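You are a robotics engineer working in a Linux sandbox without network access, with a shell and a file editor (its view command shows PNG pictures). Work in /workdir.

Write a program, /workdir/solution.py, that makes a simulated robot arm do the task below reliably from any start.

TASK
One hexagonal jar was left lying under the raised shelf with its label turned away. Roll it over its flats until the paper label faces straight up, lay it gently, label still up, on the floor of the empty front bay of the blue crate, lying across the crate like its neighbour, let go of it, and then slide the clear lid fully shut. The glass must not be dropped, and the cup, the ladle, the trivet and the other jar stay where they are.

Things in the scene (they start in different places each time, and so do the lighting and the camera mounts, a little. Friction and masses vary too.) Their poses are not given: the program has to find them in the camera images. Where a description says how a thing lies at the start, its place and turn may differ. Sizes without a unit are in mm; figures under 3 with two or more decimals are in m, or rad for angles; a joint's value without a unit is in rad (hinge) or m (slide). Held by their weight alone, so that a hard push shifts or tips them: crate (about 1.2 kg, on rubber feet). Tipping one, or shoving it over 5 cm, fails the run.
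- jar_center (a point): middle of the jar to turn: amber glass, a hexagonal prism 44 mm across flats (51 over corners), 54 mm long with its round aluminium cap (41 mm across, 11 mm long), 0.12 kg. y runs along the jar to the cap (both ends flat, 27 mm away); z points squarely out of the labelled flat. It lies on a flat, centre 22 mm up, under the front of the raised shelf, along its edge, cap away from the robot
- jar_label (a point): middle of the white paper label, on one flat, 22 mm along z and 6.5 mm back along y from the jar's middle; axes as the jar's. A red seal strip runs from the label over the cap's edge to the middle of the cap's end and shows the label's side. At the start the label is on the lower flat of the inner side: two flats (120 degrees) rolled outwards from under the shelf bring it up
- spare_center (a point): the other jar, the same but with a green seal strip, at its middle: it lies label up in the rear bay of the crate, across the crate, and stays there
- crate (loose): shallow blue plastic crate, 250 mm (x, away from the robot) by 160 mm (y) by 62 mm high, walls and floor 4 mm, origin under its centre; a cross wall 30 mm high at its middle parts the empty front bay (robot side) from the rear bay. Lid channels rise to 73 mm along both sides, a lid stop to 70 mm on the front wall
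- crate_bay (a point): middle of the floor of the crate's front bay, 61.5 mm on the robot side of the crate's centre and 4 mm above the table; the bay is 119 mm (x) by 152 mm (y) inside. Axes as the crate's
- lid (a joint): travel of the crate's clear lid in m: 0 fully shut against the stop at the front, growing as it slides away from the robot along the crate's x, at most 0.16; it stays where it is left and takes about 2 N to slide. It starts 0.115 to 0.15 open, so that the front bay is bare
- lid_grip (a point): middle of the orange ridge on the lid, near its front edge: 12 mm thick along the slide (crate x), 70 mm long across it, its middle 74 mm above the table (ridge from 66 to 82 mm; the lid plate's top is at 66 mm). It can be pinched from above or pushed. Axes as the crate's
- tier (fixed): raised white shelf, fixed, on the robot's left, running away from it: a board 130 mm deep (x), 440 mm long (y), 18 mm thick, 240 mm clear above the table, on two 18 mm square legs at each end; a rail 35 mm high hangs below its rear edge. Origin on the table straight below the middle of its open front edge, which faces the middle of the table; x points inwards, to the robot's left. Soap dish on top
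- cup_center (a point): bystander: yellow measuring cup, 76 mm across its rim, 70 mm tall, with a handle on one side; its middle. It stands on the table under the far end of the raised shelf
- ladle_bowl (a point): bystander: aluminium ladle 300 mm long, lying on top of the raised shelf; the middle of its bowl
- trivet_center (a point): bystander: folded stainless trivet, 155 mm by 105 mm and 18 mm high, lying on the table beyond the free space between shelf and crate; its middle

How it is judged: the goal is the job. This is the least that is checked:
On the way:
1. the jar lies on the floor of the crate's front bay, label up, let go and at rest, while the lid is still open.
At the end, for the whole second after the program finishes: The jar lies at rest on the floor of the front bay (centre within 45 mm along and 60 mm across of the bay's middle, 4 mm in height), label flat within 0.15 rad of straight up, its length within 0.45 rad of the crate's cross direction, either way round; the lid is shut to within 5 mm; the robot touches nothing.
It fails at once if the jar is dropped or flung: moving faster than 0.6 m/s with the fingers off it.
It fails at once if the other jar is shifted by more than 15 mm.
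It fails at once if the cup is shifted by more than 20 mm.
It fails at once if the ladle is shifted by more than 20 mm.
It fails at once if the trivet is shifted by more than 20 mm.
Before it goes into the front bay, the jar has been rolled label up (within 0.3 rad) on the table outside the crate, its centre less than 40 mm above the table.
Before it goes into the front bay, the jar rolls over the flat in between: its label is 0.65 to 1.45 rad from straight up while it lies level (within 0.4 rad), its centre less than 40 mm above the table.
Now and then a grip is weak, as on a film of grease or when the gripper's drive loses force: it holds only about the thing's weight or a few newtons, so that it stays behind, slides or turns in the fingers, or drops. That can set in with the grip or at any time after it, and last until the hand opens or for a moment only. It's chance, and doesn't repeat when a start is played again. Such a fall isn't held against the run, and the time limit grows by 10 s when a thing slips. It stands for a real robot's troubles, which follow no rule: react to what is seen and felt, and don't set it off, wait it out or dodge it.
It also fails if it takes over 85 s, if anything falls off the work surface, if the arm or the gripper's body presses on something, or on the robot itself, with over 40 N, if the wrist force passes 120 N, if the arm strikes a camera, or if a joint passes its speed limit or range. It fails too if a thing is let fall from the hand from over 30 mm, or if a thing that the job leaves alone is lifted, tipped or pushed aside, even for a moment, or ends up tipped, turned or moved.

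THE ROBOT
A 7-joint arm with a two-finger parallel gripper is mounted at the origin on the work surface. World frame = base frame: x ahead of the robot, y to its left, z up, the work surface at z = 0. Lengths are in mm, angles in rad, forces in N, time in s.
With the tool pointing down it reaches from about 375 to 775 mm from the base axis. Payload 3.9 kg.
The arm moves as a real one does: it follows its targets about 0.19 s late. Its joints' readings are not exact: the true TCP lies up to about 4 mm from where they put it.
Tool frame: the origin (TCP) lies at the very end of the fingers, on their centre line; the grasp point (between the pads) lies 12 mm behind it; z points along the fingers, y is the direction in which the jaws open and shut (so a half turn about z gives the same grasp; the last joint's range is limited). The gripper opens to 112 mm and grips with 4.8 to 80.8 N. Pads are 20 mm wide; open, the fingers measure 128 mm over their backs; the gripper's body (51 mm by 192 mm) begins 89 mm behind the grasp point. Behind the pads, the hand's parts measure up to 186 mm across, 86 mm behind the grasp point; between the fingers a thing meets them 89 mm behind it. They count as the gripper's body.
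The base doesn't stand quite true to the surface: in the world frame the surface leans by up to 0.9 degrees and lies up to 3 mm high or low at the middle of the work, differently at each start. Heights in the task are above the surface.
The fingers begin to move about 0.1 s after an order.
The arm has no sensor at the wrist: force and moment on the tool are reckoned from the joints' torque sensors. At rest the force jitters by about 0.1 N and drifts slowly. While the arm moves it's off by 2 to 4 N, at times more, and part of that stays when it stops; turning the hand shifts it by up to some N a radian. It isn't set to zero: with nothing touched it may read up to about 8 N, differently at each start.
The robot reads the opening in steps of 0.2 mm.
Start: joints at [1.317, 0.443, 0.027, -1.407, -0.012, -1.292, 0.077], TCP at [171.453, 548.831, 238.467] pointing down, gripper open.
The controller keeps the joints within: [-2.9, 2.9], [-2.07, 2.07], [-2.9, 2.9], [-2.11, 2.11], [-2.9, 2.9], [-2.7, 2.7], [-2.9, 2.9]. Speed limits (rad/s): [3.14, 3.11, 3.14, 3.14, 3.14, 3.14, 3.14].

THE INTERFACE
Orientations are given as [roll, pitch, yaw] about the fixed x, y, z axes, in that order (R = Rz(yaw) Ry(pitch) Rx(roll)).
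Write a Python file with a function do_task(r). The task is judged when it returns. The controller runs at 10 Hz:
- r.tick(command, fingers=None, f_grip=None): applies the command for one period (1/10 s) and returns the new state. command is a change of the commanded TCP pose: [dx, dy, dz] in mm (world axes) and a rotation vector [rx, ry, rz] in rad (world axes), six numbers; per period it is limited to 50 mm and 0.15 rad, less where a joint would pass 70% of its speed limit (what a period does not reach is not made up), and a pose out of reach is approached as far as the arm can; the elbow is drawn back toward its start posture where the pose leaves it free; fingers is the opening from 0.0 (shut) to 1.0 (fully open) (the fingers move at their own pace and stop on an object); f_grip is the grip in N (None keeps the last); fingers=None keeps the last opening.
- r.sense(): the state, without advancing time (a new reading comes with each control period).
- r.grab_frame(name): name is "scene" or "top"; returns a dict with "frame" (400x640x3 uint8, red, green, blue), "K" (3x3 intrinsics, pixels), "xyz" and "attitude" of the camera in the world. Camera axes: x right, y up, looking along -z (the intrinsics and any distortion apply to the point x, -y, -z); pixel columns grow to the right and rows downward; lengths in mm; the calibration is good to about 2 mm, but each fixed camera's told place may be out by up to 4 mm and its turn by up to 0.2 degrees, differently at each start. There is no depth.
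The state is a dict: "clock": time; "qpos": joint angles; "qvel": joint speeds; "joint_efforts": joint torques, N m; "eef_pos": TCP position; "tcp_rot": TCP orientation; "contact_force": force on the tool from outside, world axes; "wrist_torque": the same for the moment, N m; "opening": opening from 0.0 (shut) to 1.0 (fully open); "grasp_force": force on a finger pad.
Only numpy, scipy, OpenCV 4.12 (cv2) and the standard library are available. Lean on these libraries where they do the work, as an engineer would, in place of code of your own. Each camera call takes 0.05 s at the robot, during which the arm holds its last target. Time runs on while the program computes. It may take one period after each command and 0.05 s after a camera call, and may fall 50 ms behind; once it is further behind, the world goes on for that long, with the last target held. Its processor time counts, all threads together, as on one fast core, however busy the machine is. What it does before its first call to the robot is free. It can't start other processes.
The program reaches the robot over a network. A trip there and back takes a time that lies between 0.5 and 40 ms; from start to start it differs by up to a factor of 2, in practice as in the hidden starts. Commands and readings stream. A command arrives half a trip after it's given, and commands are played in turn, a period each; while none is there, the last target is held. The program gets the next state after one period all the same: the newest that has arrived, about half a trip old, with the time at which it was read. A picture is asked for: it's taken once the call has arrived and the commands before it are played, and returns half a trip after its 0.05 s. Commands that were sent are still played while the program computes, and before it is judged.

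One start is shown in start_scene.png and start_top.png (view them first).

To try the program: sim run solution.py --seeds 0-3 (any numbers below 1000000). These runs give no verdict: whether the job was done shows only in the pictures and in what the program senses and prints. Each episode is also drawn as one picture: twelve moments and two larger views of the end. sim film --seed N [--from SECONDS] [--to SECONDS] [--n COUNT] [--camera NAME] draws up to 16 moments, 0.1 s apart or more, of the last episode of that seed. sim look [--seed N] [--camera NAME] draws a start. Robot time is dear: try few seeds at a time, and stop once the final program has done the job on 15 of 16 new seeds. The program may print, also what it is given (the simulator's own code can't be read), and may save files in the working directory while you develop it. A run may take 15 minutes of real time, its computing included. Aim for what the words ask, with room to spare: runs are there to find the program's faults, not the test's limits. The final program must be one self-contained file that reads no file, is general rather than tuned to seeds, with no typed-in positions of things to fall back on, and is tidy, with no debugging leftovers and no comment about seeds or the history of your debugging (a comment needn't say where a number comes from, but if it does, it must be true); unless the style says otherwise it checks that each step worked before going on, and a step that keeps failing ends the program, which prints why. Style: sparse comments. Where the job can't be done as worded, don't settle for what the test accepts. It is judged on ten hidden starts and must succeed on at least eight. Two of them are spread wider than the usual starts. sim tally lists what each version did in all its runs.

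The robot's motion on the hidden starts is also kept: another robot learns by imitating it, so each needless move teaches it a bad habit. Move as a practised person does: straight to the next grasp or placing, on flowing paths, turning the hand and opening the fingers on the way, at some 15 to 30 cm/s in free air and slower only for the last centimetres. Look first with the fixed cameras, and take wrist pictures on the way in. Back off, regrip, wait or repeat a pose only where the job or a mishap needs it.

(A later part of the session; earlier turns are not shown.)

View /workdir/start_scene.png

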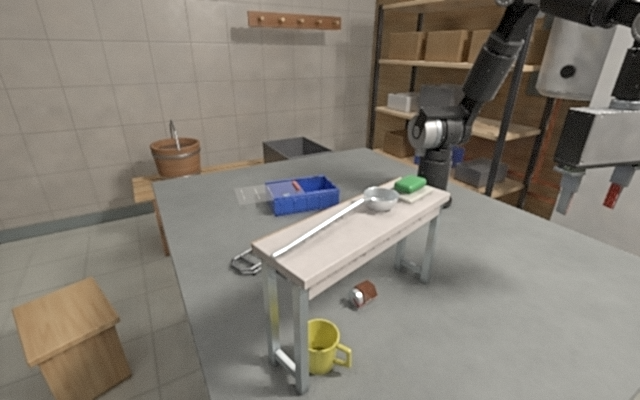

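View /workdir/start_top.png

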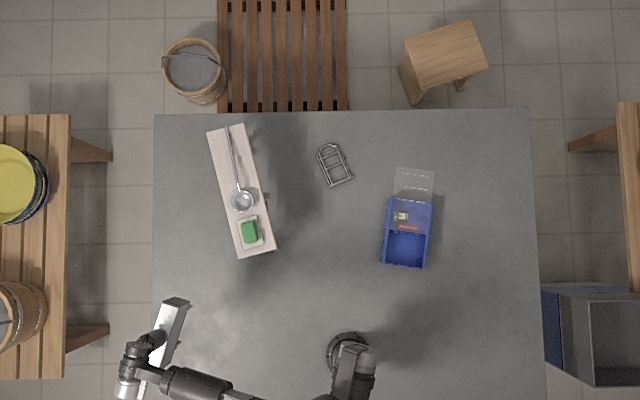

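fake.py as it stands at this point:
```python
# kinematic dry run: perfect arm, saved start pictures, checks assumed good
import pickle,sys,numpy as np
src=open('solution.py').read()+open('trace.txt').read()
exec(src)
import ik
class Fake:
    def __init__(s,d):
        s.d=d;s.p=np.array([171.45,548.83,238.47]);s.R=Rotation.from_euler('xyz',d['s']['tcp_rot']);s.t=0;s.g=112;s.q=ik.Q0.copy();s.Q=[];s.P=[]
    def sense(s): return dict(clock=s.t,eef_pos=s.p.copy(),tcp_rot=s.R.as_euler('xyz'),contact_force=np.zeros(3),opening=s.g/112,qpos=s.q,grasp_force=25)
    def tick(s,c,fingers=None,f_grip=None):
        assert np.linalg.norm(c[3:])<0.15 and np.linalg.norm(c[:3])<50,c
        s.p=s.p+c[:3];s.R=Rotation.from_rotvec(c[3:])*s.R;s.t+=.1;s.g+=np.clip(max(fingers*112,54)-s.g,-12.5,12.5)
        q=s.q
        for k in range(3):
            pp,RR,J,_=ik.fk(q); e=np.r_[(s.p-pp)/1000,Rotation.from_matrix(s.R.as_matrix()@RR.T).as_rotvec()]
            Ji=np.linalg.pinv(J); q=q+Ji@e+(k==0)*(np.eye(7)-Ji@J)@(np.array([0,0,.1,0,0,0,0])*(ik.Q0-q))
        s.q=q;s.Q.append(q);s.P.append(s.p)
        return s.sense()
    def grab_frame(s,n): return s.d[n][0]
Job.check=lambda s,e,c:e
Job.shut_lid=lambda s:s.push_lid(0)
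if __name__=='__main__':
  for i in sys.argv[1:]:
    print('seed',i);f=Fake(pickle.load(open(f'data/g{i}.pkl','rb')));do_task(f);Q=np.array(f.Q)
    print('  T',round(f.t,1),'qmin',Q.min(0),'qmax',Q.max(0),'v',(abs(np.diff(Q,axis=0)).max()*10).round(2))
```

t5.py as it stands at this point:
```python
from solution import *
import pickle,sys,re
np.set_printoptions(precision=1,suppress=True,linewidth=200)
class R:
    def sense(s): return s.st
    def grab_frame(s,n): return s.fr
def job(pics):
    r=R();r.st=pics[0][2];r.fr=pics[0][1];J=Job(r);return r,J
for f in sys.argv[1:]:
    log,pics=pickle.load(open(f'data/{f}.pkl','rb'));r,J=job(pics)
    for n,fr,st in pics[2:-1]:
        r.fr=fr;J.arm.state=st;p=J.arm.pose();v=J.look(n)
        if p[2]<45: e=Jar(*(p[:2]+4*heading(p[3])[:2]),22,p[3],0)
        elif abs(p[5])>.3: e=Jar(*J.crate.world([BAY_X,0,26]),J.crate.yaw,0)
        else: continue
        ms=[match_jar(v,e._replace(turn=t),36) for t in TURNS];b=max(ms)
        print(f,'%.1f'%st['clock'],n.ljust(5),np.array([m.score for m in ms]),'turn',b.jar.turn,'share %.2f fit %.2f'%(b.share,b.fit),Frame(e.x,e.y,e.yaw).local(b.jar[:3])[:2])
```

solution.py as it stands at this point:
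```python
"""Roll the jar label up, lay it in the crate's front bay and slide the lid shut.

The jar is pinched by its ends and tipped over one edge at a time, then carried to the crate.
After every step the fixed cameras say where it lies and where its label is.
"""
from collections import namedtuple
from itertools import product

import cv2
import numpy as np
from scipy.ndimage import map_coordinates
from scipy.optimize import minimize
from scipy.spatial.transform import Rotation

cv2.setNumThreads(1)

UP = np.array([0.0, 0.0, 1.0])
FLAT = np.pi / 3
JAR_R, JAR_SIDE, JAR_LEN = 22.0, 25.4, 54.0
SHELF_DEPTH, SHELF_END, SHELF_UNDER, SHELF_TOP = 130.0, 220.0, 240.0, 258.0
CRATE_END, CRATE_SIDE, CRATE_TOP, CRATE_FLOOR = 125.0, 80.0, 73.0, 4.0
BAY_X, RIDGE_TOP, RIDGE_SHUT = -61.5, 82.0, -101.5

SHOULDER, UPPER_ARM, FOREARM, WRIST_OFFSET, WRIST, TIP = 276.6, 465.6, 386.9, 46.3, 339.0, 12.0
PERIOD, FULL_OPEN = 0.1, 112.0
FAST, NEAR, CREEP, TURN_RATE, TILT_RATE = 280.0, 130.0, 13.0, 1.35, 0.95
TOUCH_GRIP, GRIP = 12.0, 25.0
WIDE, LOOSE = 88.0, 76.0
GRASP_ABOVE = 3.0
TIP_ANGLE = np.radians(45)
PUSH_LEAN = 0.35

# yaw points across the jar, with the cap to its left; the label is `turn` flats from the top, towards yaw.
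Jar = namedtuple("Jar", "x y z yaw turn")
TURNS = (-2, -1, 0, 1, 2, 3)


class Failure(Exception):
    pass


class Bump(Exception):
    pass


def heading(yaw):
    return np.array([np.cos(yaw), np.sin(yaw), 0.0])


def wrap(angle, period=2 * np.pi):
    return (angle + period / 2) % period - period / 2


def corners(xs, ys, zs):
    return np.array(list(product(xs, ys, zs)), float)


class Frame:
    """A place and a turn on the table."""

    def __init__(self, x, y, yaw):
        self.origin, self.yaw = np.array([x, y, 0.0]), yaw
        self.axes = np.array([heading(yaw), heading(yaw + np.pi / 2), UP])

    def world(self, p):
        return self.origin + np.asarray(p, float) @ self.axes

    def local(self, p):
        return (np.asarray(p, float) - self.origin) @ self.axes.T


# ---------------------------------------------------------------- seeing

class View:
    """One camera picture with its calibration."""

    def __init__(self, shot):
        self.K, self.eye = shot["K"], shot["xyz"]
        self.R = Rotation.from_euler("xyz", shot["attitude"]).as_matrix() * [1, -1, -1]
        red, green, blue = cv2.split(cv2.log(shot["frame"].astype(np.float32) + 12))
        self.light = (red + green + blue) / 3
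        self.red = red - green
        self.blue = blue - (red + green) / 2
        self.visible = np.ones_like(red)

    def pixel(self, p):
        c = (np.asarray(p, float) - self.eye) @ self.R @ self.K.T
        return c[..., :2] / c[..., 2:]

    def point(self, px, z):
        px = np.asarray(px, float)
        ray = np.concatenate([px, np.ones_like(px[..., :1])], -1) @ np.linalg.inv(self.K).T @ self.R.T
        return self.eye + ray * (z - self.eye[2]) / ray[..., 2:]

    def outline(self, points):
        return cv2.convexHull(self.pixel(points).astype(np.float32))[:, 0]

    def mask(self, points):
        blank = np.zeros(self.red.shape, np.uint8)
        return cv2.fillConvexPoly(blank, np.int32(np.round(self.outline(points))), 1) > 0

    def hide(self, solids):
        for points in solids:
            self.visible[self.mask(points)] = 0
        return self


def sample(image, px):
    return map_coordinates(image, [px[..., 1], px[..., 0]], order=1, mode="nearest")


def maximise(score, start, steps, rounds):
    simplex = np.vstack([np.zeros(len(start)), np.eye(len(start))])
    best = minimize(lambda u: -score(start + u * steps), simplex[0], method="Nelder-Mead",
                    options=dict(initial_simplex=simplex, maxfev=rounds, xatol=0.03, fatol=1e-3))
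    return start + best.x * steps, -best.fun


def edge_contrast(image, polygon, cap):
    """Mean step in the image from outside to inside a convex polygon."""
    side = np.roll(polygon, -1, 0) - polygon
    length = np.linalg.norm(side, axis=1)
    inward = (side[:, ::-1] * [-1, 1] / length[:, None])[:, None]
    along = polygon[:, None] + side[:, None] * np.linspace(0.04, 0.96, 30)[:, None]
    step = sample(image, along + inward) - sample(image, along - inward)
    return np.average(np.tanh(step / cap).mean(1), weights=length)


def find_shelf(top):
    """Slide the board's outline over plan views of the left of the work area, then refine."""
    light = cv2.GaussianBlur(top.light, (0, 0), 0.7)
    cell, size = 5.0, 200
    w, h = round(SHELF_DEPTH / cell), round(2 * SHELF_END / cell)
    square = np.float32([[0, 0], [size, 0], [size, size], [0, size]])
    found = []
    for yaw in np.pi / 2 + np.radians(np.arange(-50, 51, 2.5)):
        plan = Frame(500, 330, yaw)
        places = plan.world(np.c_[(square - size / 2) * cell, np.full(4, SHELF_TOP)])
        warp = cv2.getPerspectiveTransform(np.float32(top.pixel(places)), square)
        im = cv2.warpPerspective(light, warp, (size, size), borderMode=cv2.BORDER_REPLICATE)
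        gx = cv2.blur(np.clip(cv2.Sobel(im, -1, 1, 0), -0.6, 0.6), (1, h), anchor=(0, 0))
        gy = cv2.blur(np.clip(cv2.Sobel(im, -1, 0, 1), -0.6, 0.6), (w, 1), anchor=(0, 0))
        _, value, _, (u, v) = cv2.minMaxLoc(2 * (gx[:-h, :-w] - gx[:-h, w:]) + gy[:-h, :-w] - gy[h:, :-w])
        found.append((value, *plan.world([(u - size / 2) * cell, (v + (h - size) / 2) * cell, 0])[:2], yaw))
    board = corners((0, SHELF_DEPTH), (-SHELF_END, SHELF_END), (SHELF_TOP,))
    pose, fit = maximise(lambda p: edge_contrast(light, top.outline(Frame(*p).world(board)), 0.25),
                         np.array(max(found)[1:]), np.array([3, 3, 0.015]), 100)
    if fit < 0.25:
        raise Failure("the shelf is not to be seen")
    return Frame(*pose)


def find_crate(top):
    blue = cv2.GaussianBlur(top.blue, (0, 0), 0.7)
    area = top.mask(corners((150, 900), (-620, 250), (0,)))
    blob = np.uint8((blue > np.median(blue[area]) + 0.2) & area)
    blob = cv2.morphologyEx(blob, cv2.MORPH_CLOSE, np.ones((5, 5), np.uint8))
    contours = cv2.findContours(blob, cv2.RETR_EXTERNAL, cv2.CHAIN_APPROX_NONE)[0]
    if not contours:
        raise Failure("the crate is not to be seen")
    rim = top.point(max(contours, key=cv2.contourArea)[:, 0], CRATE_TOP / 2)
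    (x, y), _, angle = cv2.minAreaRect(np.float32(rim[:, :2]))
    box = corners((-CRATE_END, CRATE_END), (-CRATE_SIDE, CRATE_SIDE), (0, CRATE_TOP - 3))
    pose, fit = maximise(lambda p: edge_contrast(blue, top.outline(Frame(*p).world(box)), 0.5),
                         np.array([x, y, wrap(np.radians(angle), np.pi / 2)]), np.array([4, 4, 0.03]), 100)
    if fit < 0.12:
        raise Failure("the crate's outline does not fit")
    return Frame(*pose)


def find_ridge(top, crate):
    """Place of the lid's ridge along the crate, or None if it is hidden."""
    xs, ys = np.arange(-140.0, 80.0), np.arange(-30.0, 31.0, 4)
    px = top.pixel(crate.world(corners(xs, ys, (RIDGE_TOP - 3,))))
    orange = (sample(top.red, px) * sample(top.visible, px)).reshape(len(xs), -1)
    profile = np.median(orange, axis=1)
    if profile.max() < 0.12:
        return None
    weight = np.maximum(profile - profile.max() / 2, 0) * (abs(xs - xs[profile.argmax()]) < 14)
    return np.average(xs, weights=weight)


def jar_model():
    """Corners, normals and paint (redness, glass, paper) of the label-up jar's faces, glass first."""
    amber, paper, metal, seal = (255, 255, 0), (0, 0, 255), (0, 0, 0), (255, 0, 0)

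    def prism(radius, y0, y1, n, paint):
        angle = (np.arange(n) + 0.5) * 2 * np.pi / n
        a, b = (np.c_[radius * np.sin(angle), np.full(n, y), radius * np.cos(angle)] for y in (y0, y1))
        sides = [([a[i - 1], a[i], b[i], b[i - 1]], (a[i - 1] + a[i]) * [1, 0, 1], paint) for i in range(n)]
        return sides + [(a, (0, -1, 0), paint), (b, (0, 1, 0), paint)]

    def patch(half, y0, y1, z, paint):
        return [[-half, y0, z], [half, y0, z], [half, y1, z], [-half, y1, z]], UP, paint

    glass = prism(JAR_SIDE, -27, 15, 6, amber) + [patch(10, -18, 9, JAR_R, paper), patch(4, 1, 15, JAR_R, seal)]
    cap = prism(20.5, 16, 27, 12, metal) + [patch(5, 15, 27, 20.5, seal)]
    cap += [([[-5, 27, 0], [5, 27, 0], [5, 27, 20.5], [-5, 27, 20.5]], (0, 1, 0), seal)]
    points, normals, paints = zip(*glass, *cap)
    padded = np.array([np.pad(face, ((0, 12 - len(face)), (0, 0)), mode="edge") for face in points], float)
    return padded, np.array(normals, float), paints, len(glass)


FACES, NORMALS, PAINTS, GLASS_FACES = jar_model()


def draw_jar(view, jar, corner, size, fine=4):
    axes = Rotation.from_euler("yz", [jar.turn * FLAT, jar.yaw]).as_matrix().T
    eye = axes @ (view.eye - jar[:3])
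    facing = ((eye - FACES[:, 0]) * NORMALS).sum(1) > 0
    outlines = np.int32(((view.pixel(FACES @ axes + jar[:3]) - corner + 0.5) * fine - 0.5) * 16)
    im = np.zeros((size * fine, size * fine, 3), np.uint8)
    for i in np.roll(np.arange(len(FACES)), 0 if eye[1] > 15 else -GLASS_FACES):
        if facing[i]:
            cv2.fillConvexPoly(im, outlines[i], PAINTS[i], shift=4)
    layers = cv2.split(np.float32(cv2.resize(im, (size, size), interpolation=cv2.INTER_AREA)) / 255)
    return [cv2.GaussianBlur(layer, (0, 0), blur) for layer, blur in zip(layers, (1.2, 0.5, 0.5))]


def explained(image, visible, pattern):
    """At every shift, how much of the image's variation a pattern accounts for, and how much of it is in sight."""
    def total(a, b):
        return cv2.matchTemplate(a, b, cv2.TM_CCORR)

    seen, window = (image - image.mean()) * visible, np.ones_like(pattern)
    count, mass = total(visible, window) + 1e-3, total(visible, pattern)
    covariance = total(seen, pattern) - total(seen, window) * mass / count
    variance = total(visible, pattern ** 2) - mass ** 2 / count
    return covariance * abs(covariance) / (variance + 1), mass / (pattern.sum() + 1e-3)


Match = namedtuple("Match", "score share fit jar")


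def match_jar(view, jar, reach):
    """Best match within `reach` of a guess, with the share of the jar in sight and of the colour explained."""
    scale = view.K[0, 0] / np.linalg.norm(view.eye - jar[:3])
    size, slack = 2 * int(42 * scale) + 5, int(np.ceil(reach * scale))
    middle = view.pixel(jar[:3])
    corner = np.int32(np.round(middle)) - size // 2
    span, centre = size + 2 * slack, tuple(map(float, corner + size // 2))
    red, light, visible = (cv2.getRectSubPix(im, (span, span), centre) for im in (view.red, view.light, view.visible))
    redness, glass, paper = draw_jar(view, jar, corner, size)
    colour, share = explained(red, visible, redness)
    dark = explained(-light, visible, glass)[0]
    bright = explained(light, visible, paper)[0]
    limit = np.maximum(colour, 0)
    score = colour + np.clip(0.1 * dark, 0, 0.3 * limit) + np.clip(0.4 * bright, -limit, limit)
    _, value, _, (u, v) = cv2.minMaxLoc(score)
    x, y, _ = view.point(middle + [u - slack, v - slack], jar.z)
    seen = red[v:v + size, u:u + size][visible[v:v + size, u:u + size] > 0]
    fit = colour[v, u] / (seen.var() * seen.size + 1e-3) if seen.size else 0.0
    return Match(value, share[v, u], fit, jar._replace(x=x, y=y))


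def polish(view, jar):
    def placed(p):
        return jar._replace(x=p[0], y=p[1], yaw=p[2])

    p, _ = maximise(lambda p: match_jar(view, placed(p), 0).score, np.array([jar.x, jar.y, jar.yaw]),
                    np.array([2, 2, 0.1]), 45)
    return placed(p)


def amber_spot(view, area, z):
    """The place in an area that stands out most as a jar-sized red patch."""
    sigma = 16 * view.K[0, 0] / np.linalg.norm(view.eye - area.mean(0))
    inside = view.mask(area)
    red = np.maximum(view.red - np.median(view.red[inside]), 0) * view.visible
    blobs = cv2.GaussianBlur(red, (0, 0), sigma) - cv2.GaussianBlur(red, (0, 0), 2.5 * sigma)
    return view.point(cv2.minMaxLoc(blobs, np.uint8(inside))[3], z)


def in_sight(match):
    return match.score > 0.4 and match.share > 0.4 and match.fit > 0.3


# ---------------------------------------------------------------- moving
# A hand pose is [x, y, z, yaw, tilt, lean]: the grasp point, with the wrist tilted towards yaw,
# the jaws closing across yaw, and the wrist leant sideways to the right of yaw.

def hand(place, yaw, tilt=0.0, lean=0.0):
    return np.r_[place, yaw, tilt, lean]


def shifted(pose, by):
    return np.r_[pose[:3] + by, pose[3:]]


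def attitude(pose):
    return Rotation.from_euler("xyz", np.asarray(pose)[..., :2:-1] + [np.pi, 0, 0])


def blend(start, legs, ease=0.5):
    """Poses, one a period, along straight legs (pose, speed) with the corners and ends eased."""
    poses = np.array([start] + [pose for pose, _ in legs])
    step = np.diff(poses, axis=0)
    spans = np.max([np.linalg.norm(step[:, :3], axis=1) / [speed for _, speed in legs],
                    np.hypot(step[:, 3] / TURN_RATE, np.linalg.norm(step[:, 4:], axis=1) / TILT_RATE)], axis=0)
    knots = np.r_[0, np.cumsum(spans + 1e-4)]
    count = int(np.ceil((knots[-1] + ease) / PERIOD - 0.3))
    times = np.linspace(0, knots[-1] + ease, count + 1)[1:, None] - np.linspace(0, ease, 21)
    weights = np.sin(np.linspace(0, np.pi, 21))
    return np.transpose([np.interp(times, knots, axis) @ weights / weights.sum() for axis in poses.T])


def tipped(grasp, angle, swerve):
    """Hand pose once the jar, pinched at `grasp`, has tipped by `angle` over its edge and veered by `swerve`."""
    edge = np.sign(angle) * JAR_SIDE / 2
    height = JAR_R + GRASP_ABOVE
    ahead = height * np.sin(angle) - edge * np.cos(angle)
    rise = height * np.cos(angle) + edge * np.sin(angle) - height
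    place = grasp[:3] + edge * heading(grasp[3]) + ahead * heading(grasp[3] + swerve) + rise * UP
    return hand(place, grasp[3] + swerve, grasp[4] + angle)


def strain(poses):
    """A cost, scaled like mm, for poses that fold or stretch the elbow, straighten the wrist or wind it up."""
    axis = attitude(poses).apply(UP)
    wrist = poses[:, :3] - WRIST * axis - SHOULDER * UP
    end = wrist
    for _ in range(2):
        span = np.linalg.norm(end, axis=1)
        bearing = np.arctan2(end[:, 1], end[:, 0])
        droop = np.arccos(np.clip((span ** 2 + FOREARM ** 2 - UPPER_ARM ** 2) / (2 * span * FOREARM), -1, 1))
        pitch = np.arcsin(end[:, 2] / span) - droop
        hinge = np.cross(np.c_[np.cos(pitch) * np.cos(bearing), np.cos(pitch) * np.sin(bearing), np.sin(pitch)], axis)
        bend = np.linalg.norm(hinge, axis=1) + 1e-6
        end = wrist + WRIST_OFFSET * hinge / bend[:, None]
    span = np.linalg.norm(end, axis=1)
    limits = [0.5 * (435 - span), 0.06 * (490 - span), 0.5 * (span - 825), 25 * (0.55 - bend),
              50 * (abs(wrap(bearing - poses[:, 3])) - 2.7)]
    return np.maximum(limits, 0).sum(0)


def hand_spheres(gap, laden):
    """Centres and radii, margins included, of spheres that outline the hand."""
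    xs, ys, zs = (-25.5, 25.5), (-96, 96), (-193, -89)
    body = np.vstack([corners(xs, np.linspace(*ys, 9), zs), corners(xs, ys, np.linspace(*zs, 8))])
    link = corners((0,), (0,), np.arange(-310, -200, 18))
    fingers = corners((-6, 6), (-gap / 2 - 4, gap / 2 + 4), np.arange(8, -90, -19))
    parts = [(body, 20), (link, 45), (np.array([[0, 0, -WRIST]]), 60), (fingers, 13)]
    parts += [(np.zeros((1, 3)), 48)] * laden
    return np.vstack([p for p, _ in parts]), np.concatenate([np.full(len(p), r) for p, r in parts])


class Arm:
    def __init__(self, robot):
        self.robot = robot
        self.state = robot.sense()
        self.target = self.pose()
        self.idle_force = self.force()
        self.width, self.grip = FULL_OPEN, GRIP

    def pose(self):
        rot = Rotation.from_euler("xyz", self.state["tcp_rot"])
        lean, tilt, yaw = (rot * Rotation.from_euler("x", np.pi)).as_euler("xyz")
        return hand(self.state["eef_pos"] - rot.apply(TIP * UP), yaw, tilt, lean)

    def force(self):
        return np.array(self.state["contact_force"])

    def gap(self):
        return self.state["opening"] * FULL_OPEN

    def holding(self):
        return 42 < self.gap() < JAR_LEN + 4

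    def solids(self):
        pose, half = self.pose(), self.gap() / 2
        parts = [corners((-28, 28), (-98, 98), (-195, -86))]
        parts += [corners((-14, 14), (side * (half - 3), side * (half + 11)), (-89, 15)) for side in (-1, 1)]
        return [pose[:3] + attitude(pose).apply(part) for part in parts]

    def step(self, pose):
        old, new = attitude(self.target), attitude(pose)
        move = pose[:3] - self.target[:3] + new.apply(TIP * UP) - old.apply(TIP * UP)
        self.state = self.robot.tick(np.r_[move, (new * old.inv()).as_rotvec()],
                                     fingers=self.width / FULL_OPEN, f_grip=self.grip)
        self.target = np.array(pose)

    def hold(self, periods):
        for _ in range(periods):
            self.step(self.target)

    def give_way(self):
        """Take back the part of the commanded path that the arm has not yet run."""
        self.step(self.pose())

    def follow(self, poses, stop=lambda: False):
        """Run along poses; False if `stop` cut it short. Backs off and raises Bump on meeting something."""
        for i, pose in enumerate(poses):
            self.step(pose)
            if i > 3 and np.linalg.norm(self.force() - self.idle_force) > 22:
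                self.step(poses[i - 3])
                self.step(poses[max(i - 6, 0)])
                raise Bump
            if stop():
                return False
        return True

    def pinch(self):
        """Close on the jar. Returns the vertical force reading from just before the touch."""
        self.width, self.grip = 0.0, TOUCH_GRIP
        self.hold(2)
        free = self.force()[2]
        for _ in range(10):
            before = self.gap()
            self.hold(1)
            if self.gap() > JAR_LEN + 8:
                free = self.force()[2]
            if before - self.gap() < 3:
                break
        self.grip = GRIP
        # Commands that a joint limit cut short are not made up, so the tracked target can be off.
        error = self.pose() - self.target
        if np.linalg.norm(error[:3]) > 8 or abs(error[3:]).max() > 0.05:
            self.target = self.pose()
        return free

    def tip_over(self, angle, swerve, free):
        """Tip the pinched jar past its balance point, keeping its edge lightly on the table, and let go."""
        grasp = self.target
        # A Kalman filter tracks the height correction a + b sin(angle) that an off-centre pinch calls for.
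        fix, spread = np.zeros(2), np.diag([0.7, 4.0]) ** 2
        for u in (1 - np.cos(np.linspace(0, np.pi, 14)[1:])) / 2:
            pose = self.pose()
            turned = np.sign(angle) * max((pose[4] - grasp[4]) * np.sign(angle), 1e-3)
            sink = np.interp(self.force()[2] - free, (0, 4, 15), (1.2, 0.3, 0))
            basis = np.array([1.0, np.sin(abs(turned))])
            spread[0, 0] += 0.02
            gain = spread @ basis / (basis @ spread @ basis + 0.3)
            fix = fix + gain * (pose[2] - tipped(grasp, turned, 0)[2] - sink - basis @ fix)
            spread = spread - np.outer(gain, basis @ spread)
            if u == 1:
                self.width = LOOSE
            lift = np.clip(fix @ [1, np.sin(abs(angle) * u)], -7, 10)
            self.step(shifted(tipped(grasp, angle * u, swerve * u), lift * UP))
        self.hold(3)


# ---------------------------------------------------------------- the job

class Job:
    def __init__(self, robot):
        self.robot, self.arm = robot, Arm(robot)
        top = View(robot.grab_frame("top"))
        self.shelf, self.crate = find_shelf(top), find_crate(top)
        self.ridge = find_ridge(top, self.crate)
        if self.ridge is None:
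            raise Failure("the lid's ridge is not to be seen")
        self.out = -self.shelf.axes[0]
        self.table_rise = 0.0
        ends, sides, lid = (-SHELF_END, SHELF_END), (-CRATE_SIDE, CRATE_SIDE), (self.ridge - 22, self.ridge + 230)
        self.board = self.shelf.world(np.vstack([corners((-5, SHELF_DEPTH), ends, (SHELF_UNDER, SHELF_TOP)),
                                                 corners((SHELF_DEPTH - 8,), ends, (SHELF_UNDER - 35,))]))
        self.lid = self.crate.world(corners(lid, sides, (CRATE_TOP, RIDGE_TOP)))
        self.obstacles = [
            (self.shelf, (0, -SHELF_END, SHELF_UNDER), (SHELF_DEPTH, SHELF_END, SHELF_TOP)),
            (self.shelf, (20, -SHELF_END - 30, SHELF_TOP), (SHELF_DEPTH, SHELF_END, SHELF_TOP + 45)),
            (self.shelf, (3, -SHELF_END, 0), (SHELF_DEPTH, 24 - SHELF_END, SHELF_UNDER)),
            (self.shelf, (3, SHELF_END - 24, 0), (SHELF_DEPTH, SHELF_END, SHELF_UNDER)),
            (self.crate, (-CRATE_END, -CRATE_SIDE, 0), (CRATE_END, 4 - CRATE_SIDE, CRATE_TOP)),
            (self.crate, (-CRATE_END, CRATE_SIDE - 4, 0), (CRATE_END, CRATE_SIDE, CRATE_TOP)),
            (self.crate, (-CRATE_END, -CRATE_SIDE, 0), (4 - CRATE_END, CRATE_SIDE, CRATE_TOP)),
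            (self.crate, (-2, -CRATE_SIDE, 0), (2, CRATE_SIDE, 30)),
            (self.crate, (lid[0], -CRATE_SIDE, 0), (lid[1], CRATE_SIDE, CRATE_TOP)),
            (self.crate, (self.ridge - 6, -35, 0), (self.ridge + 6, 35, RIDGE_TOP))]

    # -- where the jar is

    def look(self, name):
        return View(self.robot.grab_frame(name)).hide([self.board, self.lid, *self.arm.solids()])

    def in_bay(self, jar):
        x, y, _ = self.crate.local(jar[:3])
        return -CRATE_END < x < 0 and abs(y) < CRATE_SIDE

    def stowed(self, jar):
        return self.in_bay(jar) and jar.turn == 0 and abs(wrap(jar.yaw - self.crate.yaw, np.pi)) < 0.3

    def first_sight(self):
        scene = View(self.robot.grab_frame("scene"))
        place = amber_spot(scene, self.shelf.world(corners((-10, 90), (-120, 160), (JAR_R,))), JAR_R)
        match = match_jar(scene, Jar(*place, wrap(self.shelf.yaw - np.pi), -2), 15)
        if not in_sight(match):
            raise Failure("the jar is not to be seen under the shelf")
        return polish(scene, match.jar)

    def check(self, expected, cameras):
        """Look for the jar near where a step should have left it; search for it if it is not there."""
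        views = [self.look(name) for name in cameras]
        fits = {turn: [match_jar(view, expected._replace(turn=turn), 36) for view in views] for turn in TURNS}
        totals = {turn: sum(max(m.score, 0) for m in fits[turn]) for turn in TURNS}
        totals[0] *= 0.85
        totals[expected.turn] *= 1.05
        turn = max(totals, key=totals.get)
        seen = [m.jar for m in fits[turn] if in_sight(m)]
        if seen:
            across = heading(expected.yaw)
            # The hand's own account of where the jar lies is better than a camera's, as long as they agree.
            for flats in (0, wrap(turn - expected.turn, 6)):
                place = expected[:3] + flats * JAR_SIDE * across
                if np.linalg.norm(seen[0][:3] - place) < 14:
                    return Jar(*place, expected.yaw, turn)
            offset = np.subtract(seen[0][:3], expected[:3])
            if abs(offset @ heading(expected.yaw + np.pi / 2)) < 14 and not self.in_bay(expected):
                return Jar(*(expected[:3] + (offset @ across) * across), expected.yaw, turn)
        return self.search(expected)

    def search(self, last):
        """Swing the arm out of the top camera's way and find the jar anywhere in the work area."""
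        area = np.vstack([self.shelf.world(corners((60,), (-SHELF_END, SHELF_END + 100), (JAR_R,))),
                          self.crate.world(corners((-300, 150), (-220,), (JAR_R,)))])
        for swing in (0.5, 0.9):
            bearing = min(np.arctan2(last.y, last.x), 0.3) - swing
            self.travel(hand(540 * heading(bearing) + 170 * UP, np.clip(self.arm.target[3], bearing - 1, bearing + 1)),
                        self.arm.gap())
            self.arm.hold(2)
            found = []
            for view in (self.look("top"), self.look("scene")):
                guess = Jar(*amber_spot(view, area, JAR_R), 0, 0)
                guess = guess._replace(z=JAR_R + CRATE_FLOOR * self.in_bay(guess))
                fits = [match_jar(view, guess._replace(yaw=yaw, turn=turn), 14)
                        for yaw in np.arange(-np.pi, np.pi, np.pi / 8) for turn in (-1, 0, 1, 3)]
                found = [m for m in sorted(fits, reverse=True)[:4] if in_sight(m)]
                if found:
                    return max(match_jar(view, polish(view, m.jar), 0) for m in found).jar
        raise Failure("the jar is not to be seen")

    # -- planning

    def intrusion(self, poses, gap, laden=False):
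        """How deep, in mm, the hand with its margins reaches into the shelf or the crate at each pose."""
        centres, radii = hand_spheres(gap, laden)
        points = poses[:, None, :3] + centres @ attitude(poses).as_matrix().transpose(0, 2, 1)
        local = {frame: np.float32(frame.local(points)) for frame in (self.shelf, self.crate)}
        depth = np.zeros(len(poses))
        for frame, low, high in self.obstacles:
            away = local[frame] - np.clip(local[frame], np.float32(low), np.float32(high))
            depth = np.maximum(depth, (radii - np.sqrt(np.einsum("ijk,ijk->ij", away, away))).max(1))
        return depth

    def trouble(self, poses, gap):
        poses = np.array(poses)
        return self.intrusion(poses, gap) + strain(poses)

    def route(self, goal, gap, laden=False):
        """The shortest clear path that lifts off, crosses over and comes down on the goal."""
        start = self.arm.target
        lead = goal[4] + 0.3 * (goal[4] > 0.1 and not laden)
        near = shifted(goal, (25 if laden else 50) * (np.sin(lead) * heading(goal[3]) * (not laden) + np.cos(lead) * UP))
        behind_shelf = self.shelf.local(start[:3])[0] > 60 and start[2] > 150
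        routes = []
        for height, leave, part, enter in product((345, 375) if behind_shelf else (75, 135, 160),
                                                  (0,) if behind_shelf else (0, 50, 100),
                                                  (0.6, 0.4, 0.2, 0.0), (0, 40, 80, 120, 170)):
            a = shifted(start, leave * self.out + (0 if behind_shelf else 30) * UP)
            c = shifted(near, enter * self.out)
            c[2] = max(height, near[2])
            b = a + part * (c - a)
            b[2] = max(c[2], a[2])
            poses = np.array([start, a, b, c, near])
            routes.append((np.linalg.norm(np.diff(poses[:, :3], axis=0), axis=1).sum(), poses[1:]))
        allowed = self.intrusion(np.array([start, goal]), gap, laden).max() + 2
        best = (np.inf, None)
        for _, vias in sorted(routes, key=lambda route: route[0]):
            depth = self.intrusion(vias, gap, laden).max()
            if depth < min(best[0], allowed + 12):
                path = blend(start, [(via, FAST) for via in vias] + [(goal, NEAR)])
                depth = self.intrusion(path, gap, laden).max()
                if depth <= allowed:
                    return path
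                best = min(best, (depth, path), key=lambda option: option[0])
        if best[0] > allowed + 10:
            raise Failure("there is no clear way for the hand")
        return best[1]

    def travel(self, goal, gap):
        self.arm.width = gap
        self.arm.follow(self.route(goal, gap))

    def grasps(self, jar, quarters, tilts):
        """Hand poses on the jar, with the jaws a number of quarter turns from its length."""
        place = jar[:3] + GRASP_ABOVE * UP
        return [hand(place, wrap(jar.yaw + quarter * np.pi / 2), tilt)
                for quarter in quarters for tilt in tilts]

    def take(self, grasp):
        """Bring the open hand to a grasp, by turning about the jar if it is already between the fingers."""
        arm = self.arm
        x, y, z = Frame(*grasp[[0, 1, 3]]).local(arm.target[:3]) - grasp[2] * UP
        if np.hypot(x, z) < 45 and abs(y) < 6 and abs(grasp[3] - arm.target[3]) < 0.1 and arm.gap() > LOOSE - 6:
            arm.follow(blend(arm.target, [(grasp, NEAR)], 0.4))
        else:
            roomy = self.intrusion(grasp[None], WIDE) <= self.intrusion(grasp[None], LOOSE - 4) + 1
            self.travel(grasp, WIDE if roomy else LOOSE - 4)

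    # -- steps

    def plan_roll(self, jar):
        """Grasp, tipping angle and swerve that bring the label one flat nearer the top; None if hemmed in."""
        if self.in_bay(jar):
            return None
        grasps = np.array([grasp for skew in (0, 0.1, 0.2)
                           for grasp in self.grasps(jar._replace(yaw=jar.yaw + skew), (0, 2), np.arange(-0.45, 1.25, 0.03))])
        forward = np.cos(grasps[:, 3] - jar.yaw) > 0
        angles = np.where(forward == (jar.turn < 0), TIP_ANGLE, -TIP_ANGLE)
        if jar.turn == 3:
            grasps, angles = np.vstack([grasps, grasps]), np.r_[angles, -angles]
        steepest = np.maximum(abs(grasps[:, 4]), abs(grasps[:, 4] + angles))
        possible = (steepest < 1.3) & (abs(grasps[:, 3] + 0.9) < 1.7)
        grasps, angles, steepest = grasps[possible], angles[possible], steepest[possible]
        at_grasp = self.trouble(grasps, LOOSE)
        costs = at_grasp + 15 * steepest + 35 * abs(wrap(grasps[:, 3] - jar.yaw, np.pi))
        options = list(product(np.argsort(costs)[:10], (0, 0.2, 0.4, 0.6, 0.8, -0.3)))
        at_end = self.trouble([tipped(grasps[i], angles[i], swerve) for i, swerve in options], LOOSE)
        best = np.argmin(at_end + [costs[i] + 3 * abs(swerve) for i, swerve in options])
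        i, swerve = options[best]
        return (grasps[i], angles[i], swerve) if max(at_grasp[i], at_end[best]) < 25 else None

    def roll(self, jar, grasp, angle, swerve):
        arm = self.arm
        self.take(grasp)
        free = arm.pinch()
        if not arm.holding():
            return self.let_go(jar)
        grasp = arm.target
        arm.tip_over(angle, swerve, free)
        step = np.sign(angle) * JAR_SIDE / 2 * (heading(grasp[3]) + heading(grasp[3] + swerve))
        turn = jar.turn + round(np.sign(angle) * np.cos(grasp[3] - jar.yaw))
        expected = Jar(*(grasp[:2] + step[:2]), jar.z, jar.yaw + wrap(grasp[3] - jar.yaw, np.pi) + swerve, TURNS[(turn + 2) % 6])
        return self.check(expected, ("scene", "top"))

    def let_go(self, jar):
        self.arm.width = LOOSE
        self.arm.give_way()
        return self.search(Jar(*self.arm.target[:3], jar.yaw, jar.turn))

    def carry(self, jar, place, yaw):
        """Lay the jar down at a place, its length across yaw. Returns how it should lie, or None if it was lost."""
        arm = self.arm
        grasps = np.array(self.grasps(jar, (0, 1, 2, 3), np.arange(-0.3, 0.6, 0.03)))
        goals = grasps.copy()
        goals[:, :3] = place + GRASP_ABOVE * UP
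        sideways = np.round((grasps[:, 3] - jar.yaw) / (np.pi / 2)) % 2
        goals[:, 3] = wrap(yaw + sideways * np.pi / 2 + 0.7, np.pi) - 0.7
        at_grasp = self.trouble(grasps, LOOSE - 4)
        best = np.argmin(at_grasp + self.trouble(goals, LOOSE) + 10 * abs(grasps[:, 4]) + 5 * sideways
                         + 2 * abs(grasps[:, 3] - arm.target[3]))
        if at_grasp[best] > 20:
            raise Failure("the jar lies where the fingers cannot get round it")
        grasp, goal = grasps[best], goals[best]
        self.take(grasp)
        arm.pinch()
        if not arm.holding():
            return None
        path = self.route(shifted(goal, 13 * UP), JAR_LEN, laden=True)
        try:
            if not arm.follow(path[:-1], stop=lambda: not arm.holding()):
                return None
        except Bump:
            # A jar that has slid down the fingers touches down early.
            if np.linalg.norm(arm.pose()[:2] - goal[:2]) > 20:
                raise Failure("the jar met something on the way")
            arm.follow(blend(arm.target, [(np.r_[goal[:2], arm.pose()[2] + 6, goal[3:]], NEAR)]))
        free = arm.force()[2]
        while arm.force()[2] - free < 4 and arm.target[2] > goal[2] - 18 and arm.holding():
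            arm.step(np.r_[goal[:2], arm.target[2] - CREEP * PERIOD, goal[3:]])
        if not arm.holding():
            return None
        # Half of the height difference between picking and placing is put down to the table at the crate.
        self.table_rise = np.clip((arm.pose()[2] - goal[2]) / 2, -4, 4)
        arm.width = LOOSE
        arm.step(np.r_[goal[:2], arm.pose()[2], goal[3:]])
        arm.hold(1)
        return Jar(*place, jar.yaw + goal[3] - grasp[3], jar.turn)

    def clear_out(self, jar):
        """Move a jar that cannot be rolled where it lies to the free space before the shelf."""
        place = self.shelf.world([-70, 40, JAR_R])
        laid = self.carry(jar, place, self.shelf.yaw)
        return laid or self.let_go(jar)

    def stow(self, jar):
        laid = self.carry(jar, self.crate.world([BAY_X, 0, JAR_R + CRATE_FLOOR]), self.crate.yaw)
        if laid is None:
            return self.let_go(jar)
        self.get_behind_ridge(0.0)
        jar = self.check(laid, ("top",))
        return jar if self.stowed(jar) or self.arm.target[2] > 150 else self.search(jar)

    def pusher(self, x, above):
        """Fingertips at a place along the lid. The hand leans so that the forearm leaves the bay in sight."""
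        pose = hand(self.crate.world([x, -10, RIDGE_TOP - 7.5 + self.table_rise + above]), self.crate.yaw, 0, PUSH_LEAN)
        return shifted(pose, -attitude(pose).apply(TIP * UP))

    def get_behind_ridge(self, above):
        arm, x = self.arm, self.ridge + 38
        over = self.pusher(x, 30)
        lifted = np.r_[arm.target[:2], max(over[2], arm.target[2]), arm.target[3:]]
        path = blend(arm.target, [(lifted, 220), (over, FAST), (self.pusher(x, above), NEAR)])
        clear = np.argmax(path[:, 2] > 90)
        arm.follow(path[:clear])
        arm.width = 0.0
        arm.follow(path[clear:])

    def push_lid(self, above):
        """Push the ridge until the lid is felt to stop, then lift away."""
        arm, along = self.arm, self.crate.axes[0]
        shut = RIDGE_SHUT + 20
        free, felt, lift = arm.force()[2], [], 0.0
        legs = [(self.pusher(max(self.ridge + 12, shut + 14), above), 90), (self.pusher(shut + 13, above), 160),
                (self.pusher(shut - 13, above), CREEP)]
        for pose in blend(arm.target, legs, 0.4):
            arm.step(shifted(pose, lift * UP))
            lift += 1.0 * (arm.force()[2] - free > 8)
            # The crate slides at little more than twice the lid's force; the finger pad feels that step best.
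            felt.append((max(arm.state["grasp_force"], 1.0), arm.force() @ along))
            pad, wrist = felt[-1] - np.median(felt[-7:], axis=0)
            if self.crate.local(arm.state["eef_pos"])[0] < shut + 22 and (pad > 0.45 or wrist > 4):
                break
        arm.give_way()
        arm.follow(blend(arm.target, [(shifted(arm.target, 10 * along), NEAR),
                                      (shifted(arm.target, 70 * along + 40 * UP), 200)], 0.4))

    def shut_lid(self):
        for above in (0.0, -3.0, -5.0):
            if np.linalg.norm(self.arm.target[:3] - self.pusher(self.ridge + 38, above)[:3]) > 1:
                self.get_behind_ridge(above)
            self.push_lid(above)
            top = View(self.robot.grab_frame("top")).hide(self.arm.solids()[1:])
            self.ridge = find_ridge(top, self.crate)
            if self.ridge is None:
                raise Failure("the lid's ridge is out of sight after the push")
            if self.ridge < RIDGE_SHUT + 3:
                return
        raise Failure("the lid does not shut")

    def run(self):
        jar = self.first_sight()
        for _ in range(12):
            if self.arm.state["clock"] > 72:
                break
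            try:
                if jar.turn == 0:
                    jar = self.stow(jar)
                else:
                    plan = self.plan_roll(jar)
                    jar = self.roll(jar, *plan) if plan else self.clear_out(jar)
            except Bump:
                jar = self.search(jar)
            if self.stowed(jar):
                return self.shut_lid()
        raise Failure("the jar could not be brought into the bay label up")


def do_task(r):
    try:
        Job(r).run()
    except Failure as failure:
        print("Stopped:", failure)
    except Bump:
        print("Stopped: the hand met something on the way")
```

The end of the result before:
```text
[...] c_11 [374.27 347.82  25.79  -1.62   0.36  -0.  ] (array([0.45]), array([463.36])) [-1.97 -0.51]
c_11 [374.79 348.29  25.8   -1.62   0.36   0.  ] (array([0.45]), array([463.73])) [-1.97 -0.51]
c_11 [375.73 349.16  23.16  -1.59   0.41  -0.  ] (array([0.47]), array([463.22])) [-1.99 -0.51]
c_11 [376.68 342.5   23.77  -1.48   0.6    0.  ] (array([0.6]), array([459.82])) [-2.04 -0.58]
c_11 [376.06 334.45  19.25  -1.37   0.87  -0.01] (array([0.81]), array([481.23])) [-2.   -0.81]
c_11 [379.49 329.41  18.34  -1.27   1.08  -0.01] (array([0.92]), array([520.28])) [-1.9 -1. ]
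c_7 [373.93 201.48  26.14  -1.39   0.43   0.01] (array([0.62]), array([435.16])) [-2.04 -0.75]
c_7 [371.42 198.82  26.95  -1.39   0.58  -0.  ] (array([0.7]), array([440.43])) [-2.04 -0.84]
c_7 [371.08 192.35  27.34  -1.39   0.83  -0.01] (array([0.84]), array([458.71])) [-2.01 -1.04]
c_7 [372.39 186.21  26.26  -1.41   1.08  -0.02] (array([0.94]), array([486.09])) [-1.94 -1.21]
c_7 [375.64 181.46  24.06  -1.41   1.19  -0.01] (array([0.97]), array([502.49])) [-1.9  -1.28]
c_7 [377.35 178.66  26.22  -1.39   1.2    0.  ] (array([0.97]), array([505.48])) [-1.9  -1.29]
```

```bash
cd /workdir; python3 - <<'E'
exec(open('ed.py').read())
sub("""        for _ in range(periods):
            self.step(self.target)
""","""        for _ in range(periods):
            self.step(self.target)

    def resync(self):
        \"\"\"At rest, adopt the true pose if a joint limit has cut commands short.\"\"\"
        error = self.pose() - self.target
        if np.linalg.norm(error[:3]) > 8 or abs(error[3:]).max() > 0.04:
            self.target = self.pose()
""")
rep("        # Commands that a joint","        return free","        self.resync()\n")
rep("        grasp = self.target\n        # A Kalman","\n\n# -------","""        grasp = self.target

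        def excess():
            return np.interp(self.force()[2] - free, (0, 4, 40), (-0.8, 0, 2.4))

        # A Kalman filter tracks the height correction a + b sin(angle) that an off-centre pinch calls for.
        fix, spread = np.array([excess(), 0.0]), np.diag([1.0, 4.0]) ** 2
        sent = [(np.array([1.0, 0.0]), 0.0)] * 2
        path = blend(np.zeros(6), [(hand(0 * UP, swerve, share * angle), FAST) for share in (SWERVE_SHARE, 1)])
        for i, (veer, turned) in enumerate(path[:, 3:5]):
            if i == len(path) - 1:
                self.width = LOOSE
            basis = np.array([1.0, np.sin(abs(turned))])
            sent.append((basis, np.clip(basis @ fix, -7, 10)))
            self.step(shifted(tipped(grasp, turned, veer), sent[-1][1] * UP))
            basis, lift = sent[-3]
            spread[0, 0] += 0.03
            gain = spread @ basis / (basis @ spread @ basis + 0.3)
            fix = fix + gain * (lift + excess() - basis @ fix)
            spread = spread - np.outer(gain, basis @ spread)
        self.hold(3)
        self.resync()
""")
sub("TIP_ANGLE = np.radians(45)","TIP_ANGLE, SWERVE_SHARE = np.radians(45), 0.2")
sub("for axis in poses.T])","for axis in poses.T])")
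rep("        options = list(product(np.argsort","    def roll(","""        options = list(product(np.argsort(costs)[:10], np.arange(-2, 7) * 0.15))
        veered, ends = (np.array([tipped(grasps[i], share * angles[i], swerve) for i, swerve in options])
                        for share in (SWERVE_SHARE, 1))
        on_way = np.maximum(self.trouble(veered, LOOSE), self.trouble(ends, LOOSE))
        # Tilting the wrist towards the base swings the whole arm about, so the jar is turned away from that first.
        inward = abs(wrap(np.arctan2(jar.y, jar.x) - ends[:, 3] - np.pi * (ends[:, 4] < 0)))
        best = np.argmin(on_way + 12 * np.maximum(inward - 2.05, 0) + [costs[i] + 3 * abs(s) for i, s in options])
        i, swerve = options[best]
        return (grasps[i], angles[i], swerve) if max(at_grasp[i], on_way[best]) < 25 else None

""")
rep("    def check(self","    # -- planning",'''    def check(self, expected, cameras):
        """Look for the jar near where a step should have left it; search for it if it is not there."""
        views = [self.look(name) for name in cameras]
        belief = {0: 0.85, TURNS[(expected.turn + 1) % 6]: 1.03, expected.turn: 1.05 if expected.turn else 0.9}
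        seen = identify(views, [expected._replace(turn=turn) for turn in TURNS], 36, belief)
        if not seen:
            return self.search(expected)
        turn, across = seen[0][1].turn, heading(expected.yaw)
        # The hand's own account of where the jar lies is better than a camera's, as long as they agree.
        for flats in (wrap(turn - expected.turn, 6), 0):
            place = expected[:3] + flats * JAR_SIDE * across
            if any(np.linalg.norm(jar[:3] - place) < 15 for _, jar in seen):
                return Jar(*place, expected.yaw, turn)
        offset = np.subtract(seen[0][1][:3], expected[:3])
        if self.in_bay(expected) or abs(offset @ heading(expected.yaw + np.pi / 2)) > 14:
            return self.search(expected)
        return Jar(*(expected[:3] + (offset @ across) * across), expected.yaw, turn)

    def search(self, last):
        """Swing the arm out of the top camera's way and find the jar anywhere in the work area."""
        area = np.vstack([self.shelf.world(corners((80,), (-110, SHELF_END + 100), (JAR_R,))),
                          self.crate.world(corners((-300, 200), (-220,), (JAR_R,)))])
        for swing in (0.5, 0.9):
            bearing = min(np.arctan2(last.y, last.x), 0.3) - swing
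            yaw = np.clip(self.arm.target[3], bearing - 1.5, bearing + 1.5)
            self.travel(hand(540 * heading(bearing) + 170 * UP, yaw), self.arm.gap())
            self.arm.hold(2)
            self.arm.resync()
            views = [self.look("top"), self.look("scene")]
            for view in views:
                spot = Jar(*amber_spot(view, area, JAR_R), 0, 0)
                spot = spot._replace(z=JAR_R + CRATE_FLOOR * self.in_bay(spot))
                guesses = [spot._replace(yaw=yaw, turn=turn)
                           for yaw in np.arange(-np.pi, np.pi, np.pi / 10) for turn in TURNS]
                seen = identify(views[:1] if self.in_bay(spot) else views, guesses, 20, {0: 0.9})
                if seen:
                    return polish(*seen[0])
        raise Failure("the jar is not to be seen")

''')
sub('''

# ---------------------------------------------------------------- moving''','''

def identify(views, guesses, reach, belief):
    """(view, jar) wherever the guess that best fits all views together is in sight, the clearest first."""
    fits = [[match_jar(view, guess, reach) for view in views] for guess in guesses]
    best = max(fits, key=lambda matches: belief.get(matches[0].jar.turn, 1) * sum(max(m.score, 0) for m in matches))
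    ranked = sorted(zip(views, best), key=lambda pair: -pair[1].score * pair[1].share)
    return [(view, match.jar) for view, match in ranked if in_sight(match)]


# ---------------------------------------------------------------- moving''')
save()
E
python3 fake.py $(seq 0 15) | grep -v -e route -e carry -e first -e tip; cat > t7.py <<'E'
exec(open('t5.py').read().split('for f in')[0])
import time
for f in sys.argv[1:]:
    log,pics=pickle.load(open(f'data/{f}.pkl','rb'));r,J=job(pics)
    for k,(n,fr,st) in enumerate(pics[2:-1]):
        if n=='top' and st['eef_pos'][2]>140 and pics[k+3][0]=='scene':
            J.arm.state=st;J.travel=lambda *a:0;J.arm.hold=lambda n:0;r.grab_frame=lambda n:fr if n=='top' else pics[k+3][1]
            t=time.time();print(f,st['clock'],np.array(J.search(Jar(400,0,0,0,0))),time.time()-t)
E
python3 t7.py c_7 c_13
```

```text
seed 0
  0.0 plan_roll  -> ([538.09 273.09  25.    -1.71   0.39   0.  ],0.79,0.15) cpu 0.023 
  6.3 plan_roll  -> ([536.5  247.82  25.    -1.56   0.27   0.  ],0.79,0.00) cpu 0.022 
  T 22.8 qmin [-0.62  0.34 -0.36 -1.77 -0.09 -1.59 -0.81] qmax [ 1.32  1.01  0.35 -1.25  1.11 -0.67  1.67] v 1.57
seed 1
  0.0 plan_roll  -> ([568.53 350.45  25.    -1.3    0.39   0.  ],0.79,0.00) cpu 0.023 
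  5.9 plan_roll  -> ([575.33 325.97  25.    -1.3    0.27   0.  ],0.79,0.00) cpu 0.022 
  T 23.1 qmin [-0.79  0.44 -0.25 -1.52 -0.16 -1.73 -1.02] qmax [ 1.32  1.12  0.29 -0.68  0.97 -0.94  1.52] v 1.38
seed 2
  0.0 plan_roll  -> ([534.08 332.87  25.    -1.52   0.42   0.  ],0.79,0.00) cpu 0.023 
  6.1 plan_roll  -> ([535.39 307.5   25.    -1.52   0.3    0.  ],0.79,0.00) cpu 0.023 
  T 22.6 qmin [-0.69  0.44 -0.3  -1.69 -0.13 -1.65 -0.89] qmax [ 1.32  1.03  0.34 -1.17  1.18 -0.75  1.65] v 1.27
seed 3
  0.0 plan_roll  -> ([541.1  350.53  25.    -1.74   0.39   0.  ],0.79,0.30) cpu 0.023 
  6.4 plan_roll  -> ([540.63 325.42  25.    -1.44   0.3    0.  ],0.79,0.00) cpu 0.028 
  T 22.8 qmin [-0.68  0.38 -0.34 -1.64 -0.09 -1.63 -0.72] qmax [ 1.32  1.04  0.4  -1.12  1.06 -0.64  1.84] v 1.27
seed 4
  0.0 plan_roll  -> ([659.63 258.91  25.    -1.62   0.36   0.  ],0.79,0.00) cpu 0.021 
  6.2 plan_roll  -> ([658.46 233.54  25.    -1.62   0.27   0.  ],0.79,0.00) cpu 0.024 
  T 22.7 qmin [-0.7   0.43 -0.26 -1.57 -0.08 -1.69 -0.69] qmax [ 1.32  1.09  0.34 -0.9   1.03 -0.91  1.69] v 1.12
seed 5
  0.0 plan_roll  -> ([540.97 257.41  25.    -2.08   0.36   0.  ],0.79,0.45) cpu 0.026 
  6.8 plan_roll  -> ([533.98 233.65  25.    -1.63   0.24   0.  ],0.79,0.00) cpu 0.025 
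  T 23.1 qmin [-0.63  0.23 -0.39 -1.83 -0.05 -1.52 -0.65] qmax [ 1.32  0.98  0.51 -1.33  1.08 -0.48  2.1 ] v 1.53
seed 6
  0.0 plan_roll  -> ([490.35 345.32  25.    -1.48   0.39   0.  ],0.79,0.15) cpu 0.024 
  6.1 plan_roll  -> ([494.48 320.34  25.    -1.33   0.3    0.  ],0.79,0.00) cpu 0.026 
  T 22.2 qmin [-0.54  0.38 -0.32 -1.69 -0.08 -1.63 -0.7 ] qmax [ 1.32  1.03  0.32 -1.21  1.04 -0.71  1.59] v 1.19
seed 7
  0.0 plan_roll  -> ([374.01 198.87  25.    -1.37   0.39   0.  ],0.79,0.30) cpu 0.025 
  6.5 plan_roll  -> ([382.75 175.33  25.    -1.07   0.3    0.  ],0.79,0.00) cpu 0.030 
  T 22.9 qmin [-0.85  0.16 -0.46 -2.07 -0.09 -1.6  -0.81] qmax [ 1.32  1.01  0.21 -1.24  0.74 -0.66  1.08] v 1.0
seed 8
  0.0 plan_roll  -> ([427.09 254.68  25.    -1.81   0.42   0.  ],0.79,0.45) cpu 0.025 
  6.6 plan_roll  -> ([426.84 229.92  25.    -1.36   0.33   0.  ],0.79,0.00) cpu 0.031 
  T 23.5 qmin [-0.74  0.06 -0.41 -2.06 -0.11 -1.58 -0.77] qmax [ 1.32  1.    0.29 -1.03  1.   -0.47  1.79] v 1.17
seed 9
  0.0 plan_roll  -> ([558.39 215.5   25.    -1.83   0.39   0.  ],0.79,0.15) cpu 0.025 
  6.8 plan_roll  -> ([553.84 190.59  25.    -1.68   0.3    0.  ],0.79,0.00) cpu 0.014 
  T 23.2 qmin [-0.74  0.23 -0.42 -1.81 -0.17 -1.64 -1.02] qmax [ 1.32  1.    0.37 -1.24  1.12 -0.65  1.59] v 1.47
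seed 10
  0.0 plan_roll  -> ([488.47 158.69  25.    -1.76   0.39   0.  ],0.79,0.00) cpu 0.015 
  6.4 plan_roll  -> ([483.82 133.72  25.    -1.76   0.27   0.  ],0.79,0.00) cpu 0.015 
  T 22.7 qmin [-0.61  0.19 -0.45 -1.97 -0.14 -1.56 -0.91] qmax [ 1.32  0.96  0.28 -1.34  1.17 -0.64  1.58] v 1.48
seed 11
  0.0 plan_roll  -> ([375.3  348.63  25.    -1.57   0.36   0.  ],0.79,0.30) cpu 0.024 
  6.3 plan_roll  -> ([379.09 323.8   25.    -1.27   0.27   0.  ],0.79,0.00) cpu 0.023 
  T 22.9 qmin [-0.72  0.13 -0.36 -1.99 -0.09 -1.58 -0.85] qmax [ 1.32  0.94  0.36 -1.28  1.08 -0.49  1.82] v 1.45
seed 12
  0.0 plan_roll  -> ([474.29 197.86  25.    -1.59   0.36   0.  ],0.79,0.00) cpu 0.031 
  6.1 plan_roll  -> ([473.68 172.47  25.    -1.59   0.24   0.  ],0.79,0.00) cpu 0.012 
  T 22.4 qmin [-0.6   0.28 -0.39 -1.92 -0.15 -1.57 -0.84] qmax [ 1.32  0.95  0.27 -0.96  1.09 -0.67  1.56] v 1.42
seed 13
  0.0 plan_roll  -> ([495.69 313.3   25.    -2.09   0.3    0.  ],0.79,0.60) cpu 0.026 
  7.0 plan_roll  -> ([490.3  289.63  25.    -1.49   0.24   0.  ],0.79,0.00) cpu 0.025 
  T 23.8 qmin [-0.63  0.1  -0.38 -1.89 -0.12 -1.62 -0.75] qmax [ 1.32  1.06  0.66 -0.73  1.04 -0.44  2.35] v 1.51
seed 14
  0.0 plan_roll  -> ([489.01 327.19  25.    -1.56   0.42   0.  ],0.79,0.15) cpu 0.024 
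  6.2 plan_roll  -> ([491.18 301.96  25.    -1.41   0.3    0.  ],0.79,0.00) cpu 0.024 
  T 22.5 qmin [-0.47  0.32 -0.34 -1.75 -0.08 -1.63 -0.59] qmax [ 1.32  1.03  0.32 -1.01  1.1  -0.67  1.6 ] v 1.23
seed 15
  0.0 plan_roll  -> ([501.57 246.8   25.    -1.98   0.42   0.  ],0.79,0.45) cpu 0.015 
  6.7 plan_roll  -> ([497.14 222.44  25.    -1.53   0.33   0.  ],0.79,0.00) cpu 0.023 
  T 23.4 qmin [-0.78  0.15 -0.4  -1.94 -0.21 -1.58 -1.04] qmax [ 1.32  1.01  0.37 -1.21  1.07 -0.47  1.91] v 1.24
c_7 9.2917 [371.1 175.8  22.   -1.4  -1. ] 1.604062795639038
c_13 10.8667 [478.9 285.9  22.   -1.7  -1. ] 1.8718721866607666
```

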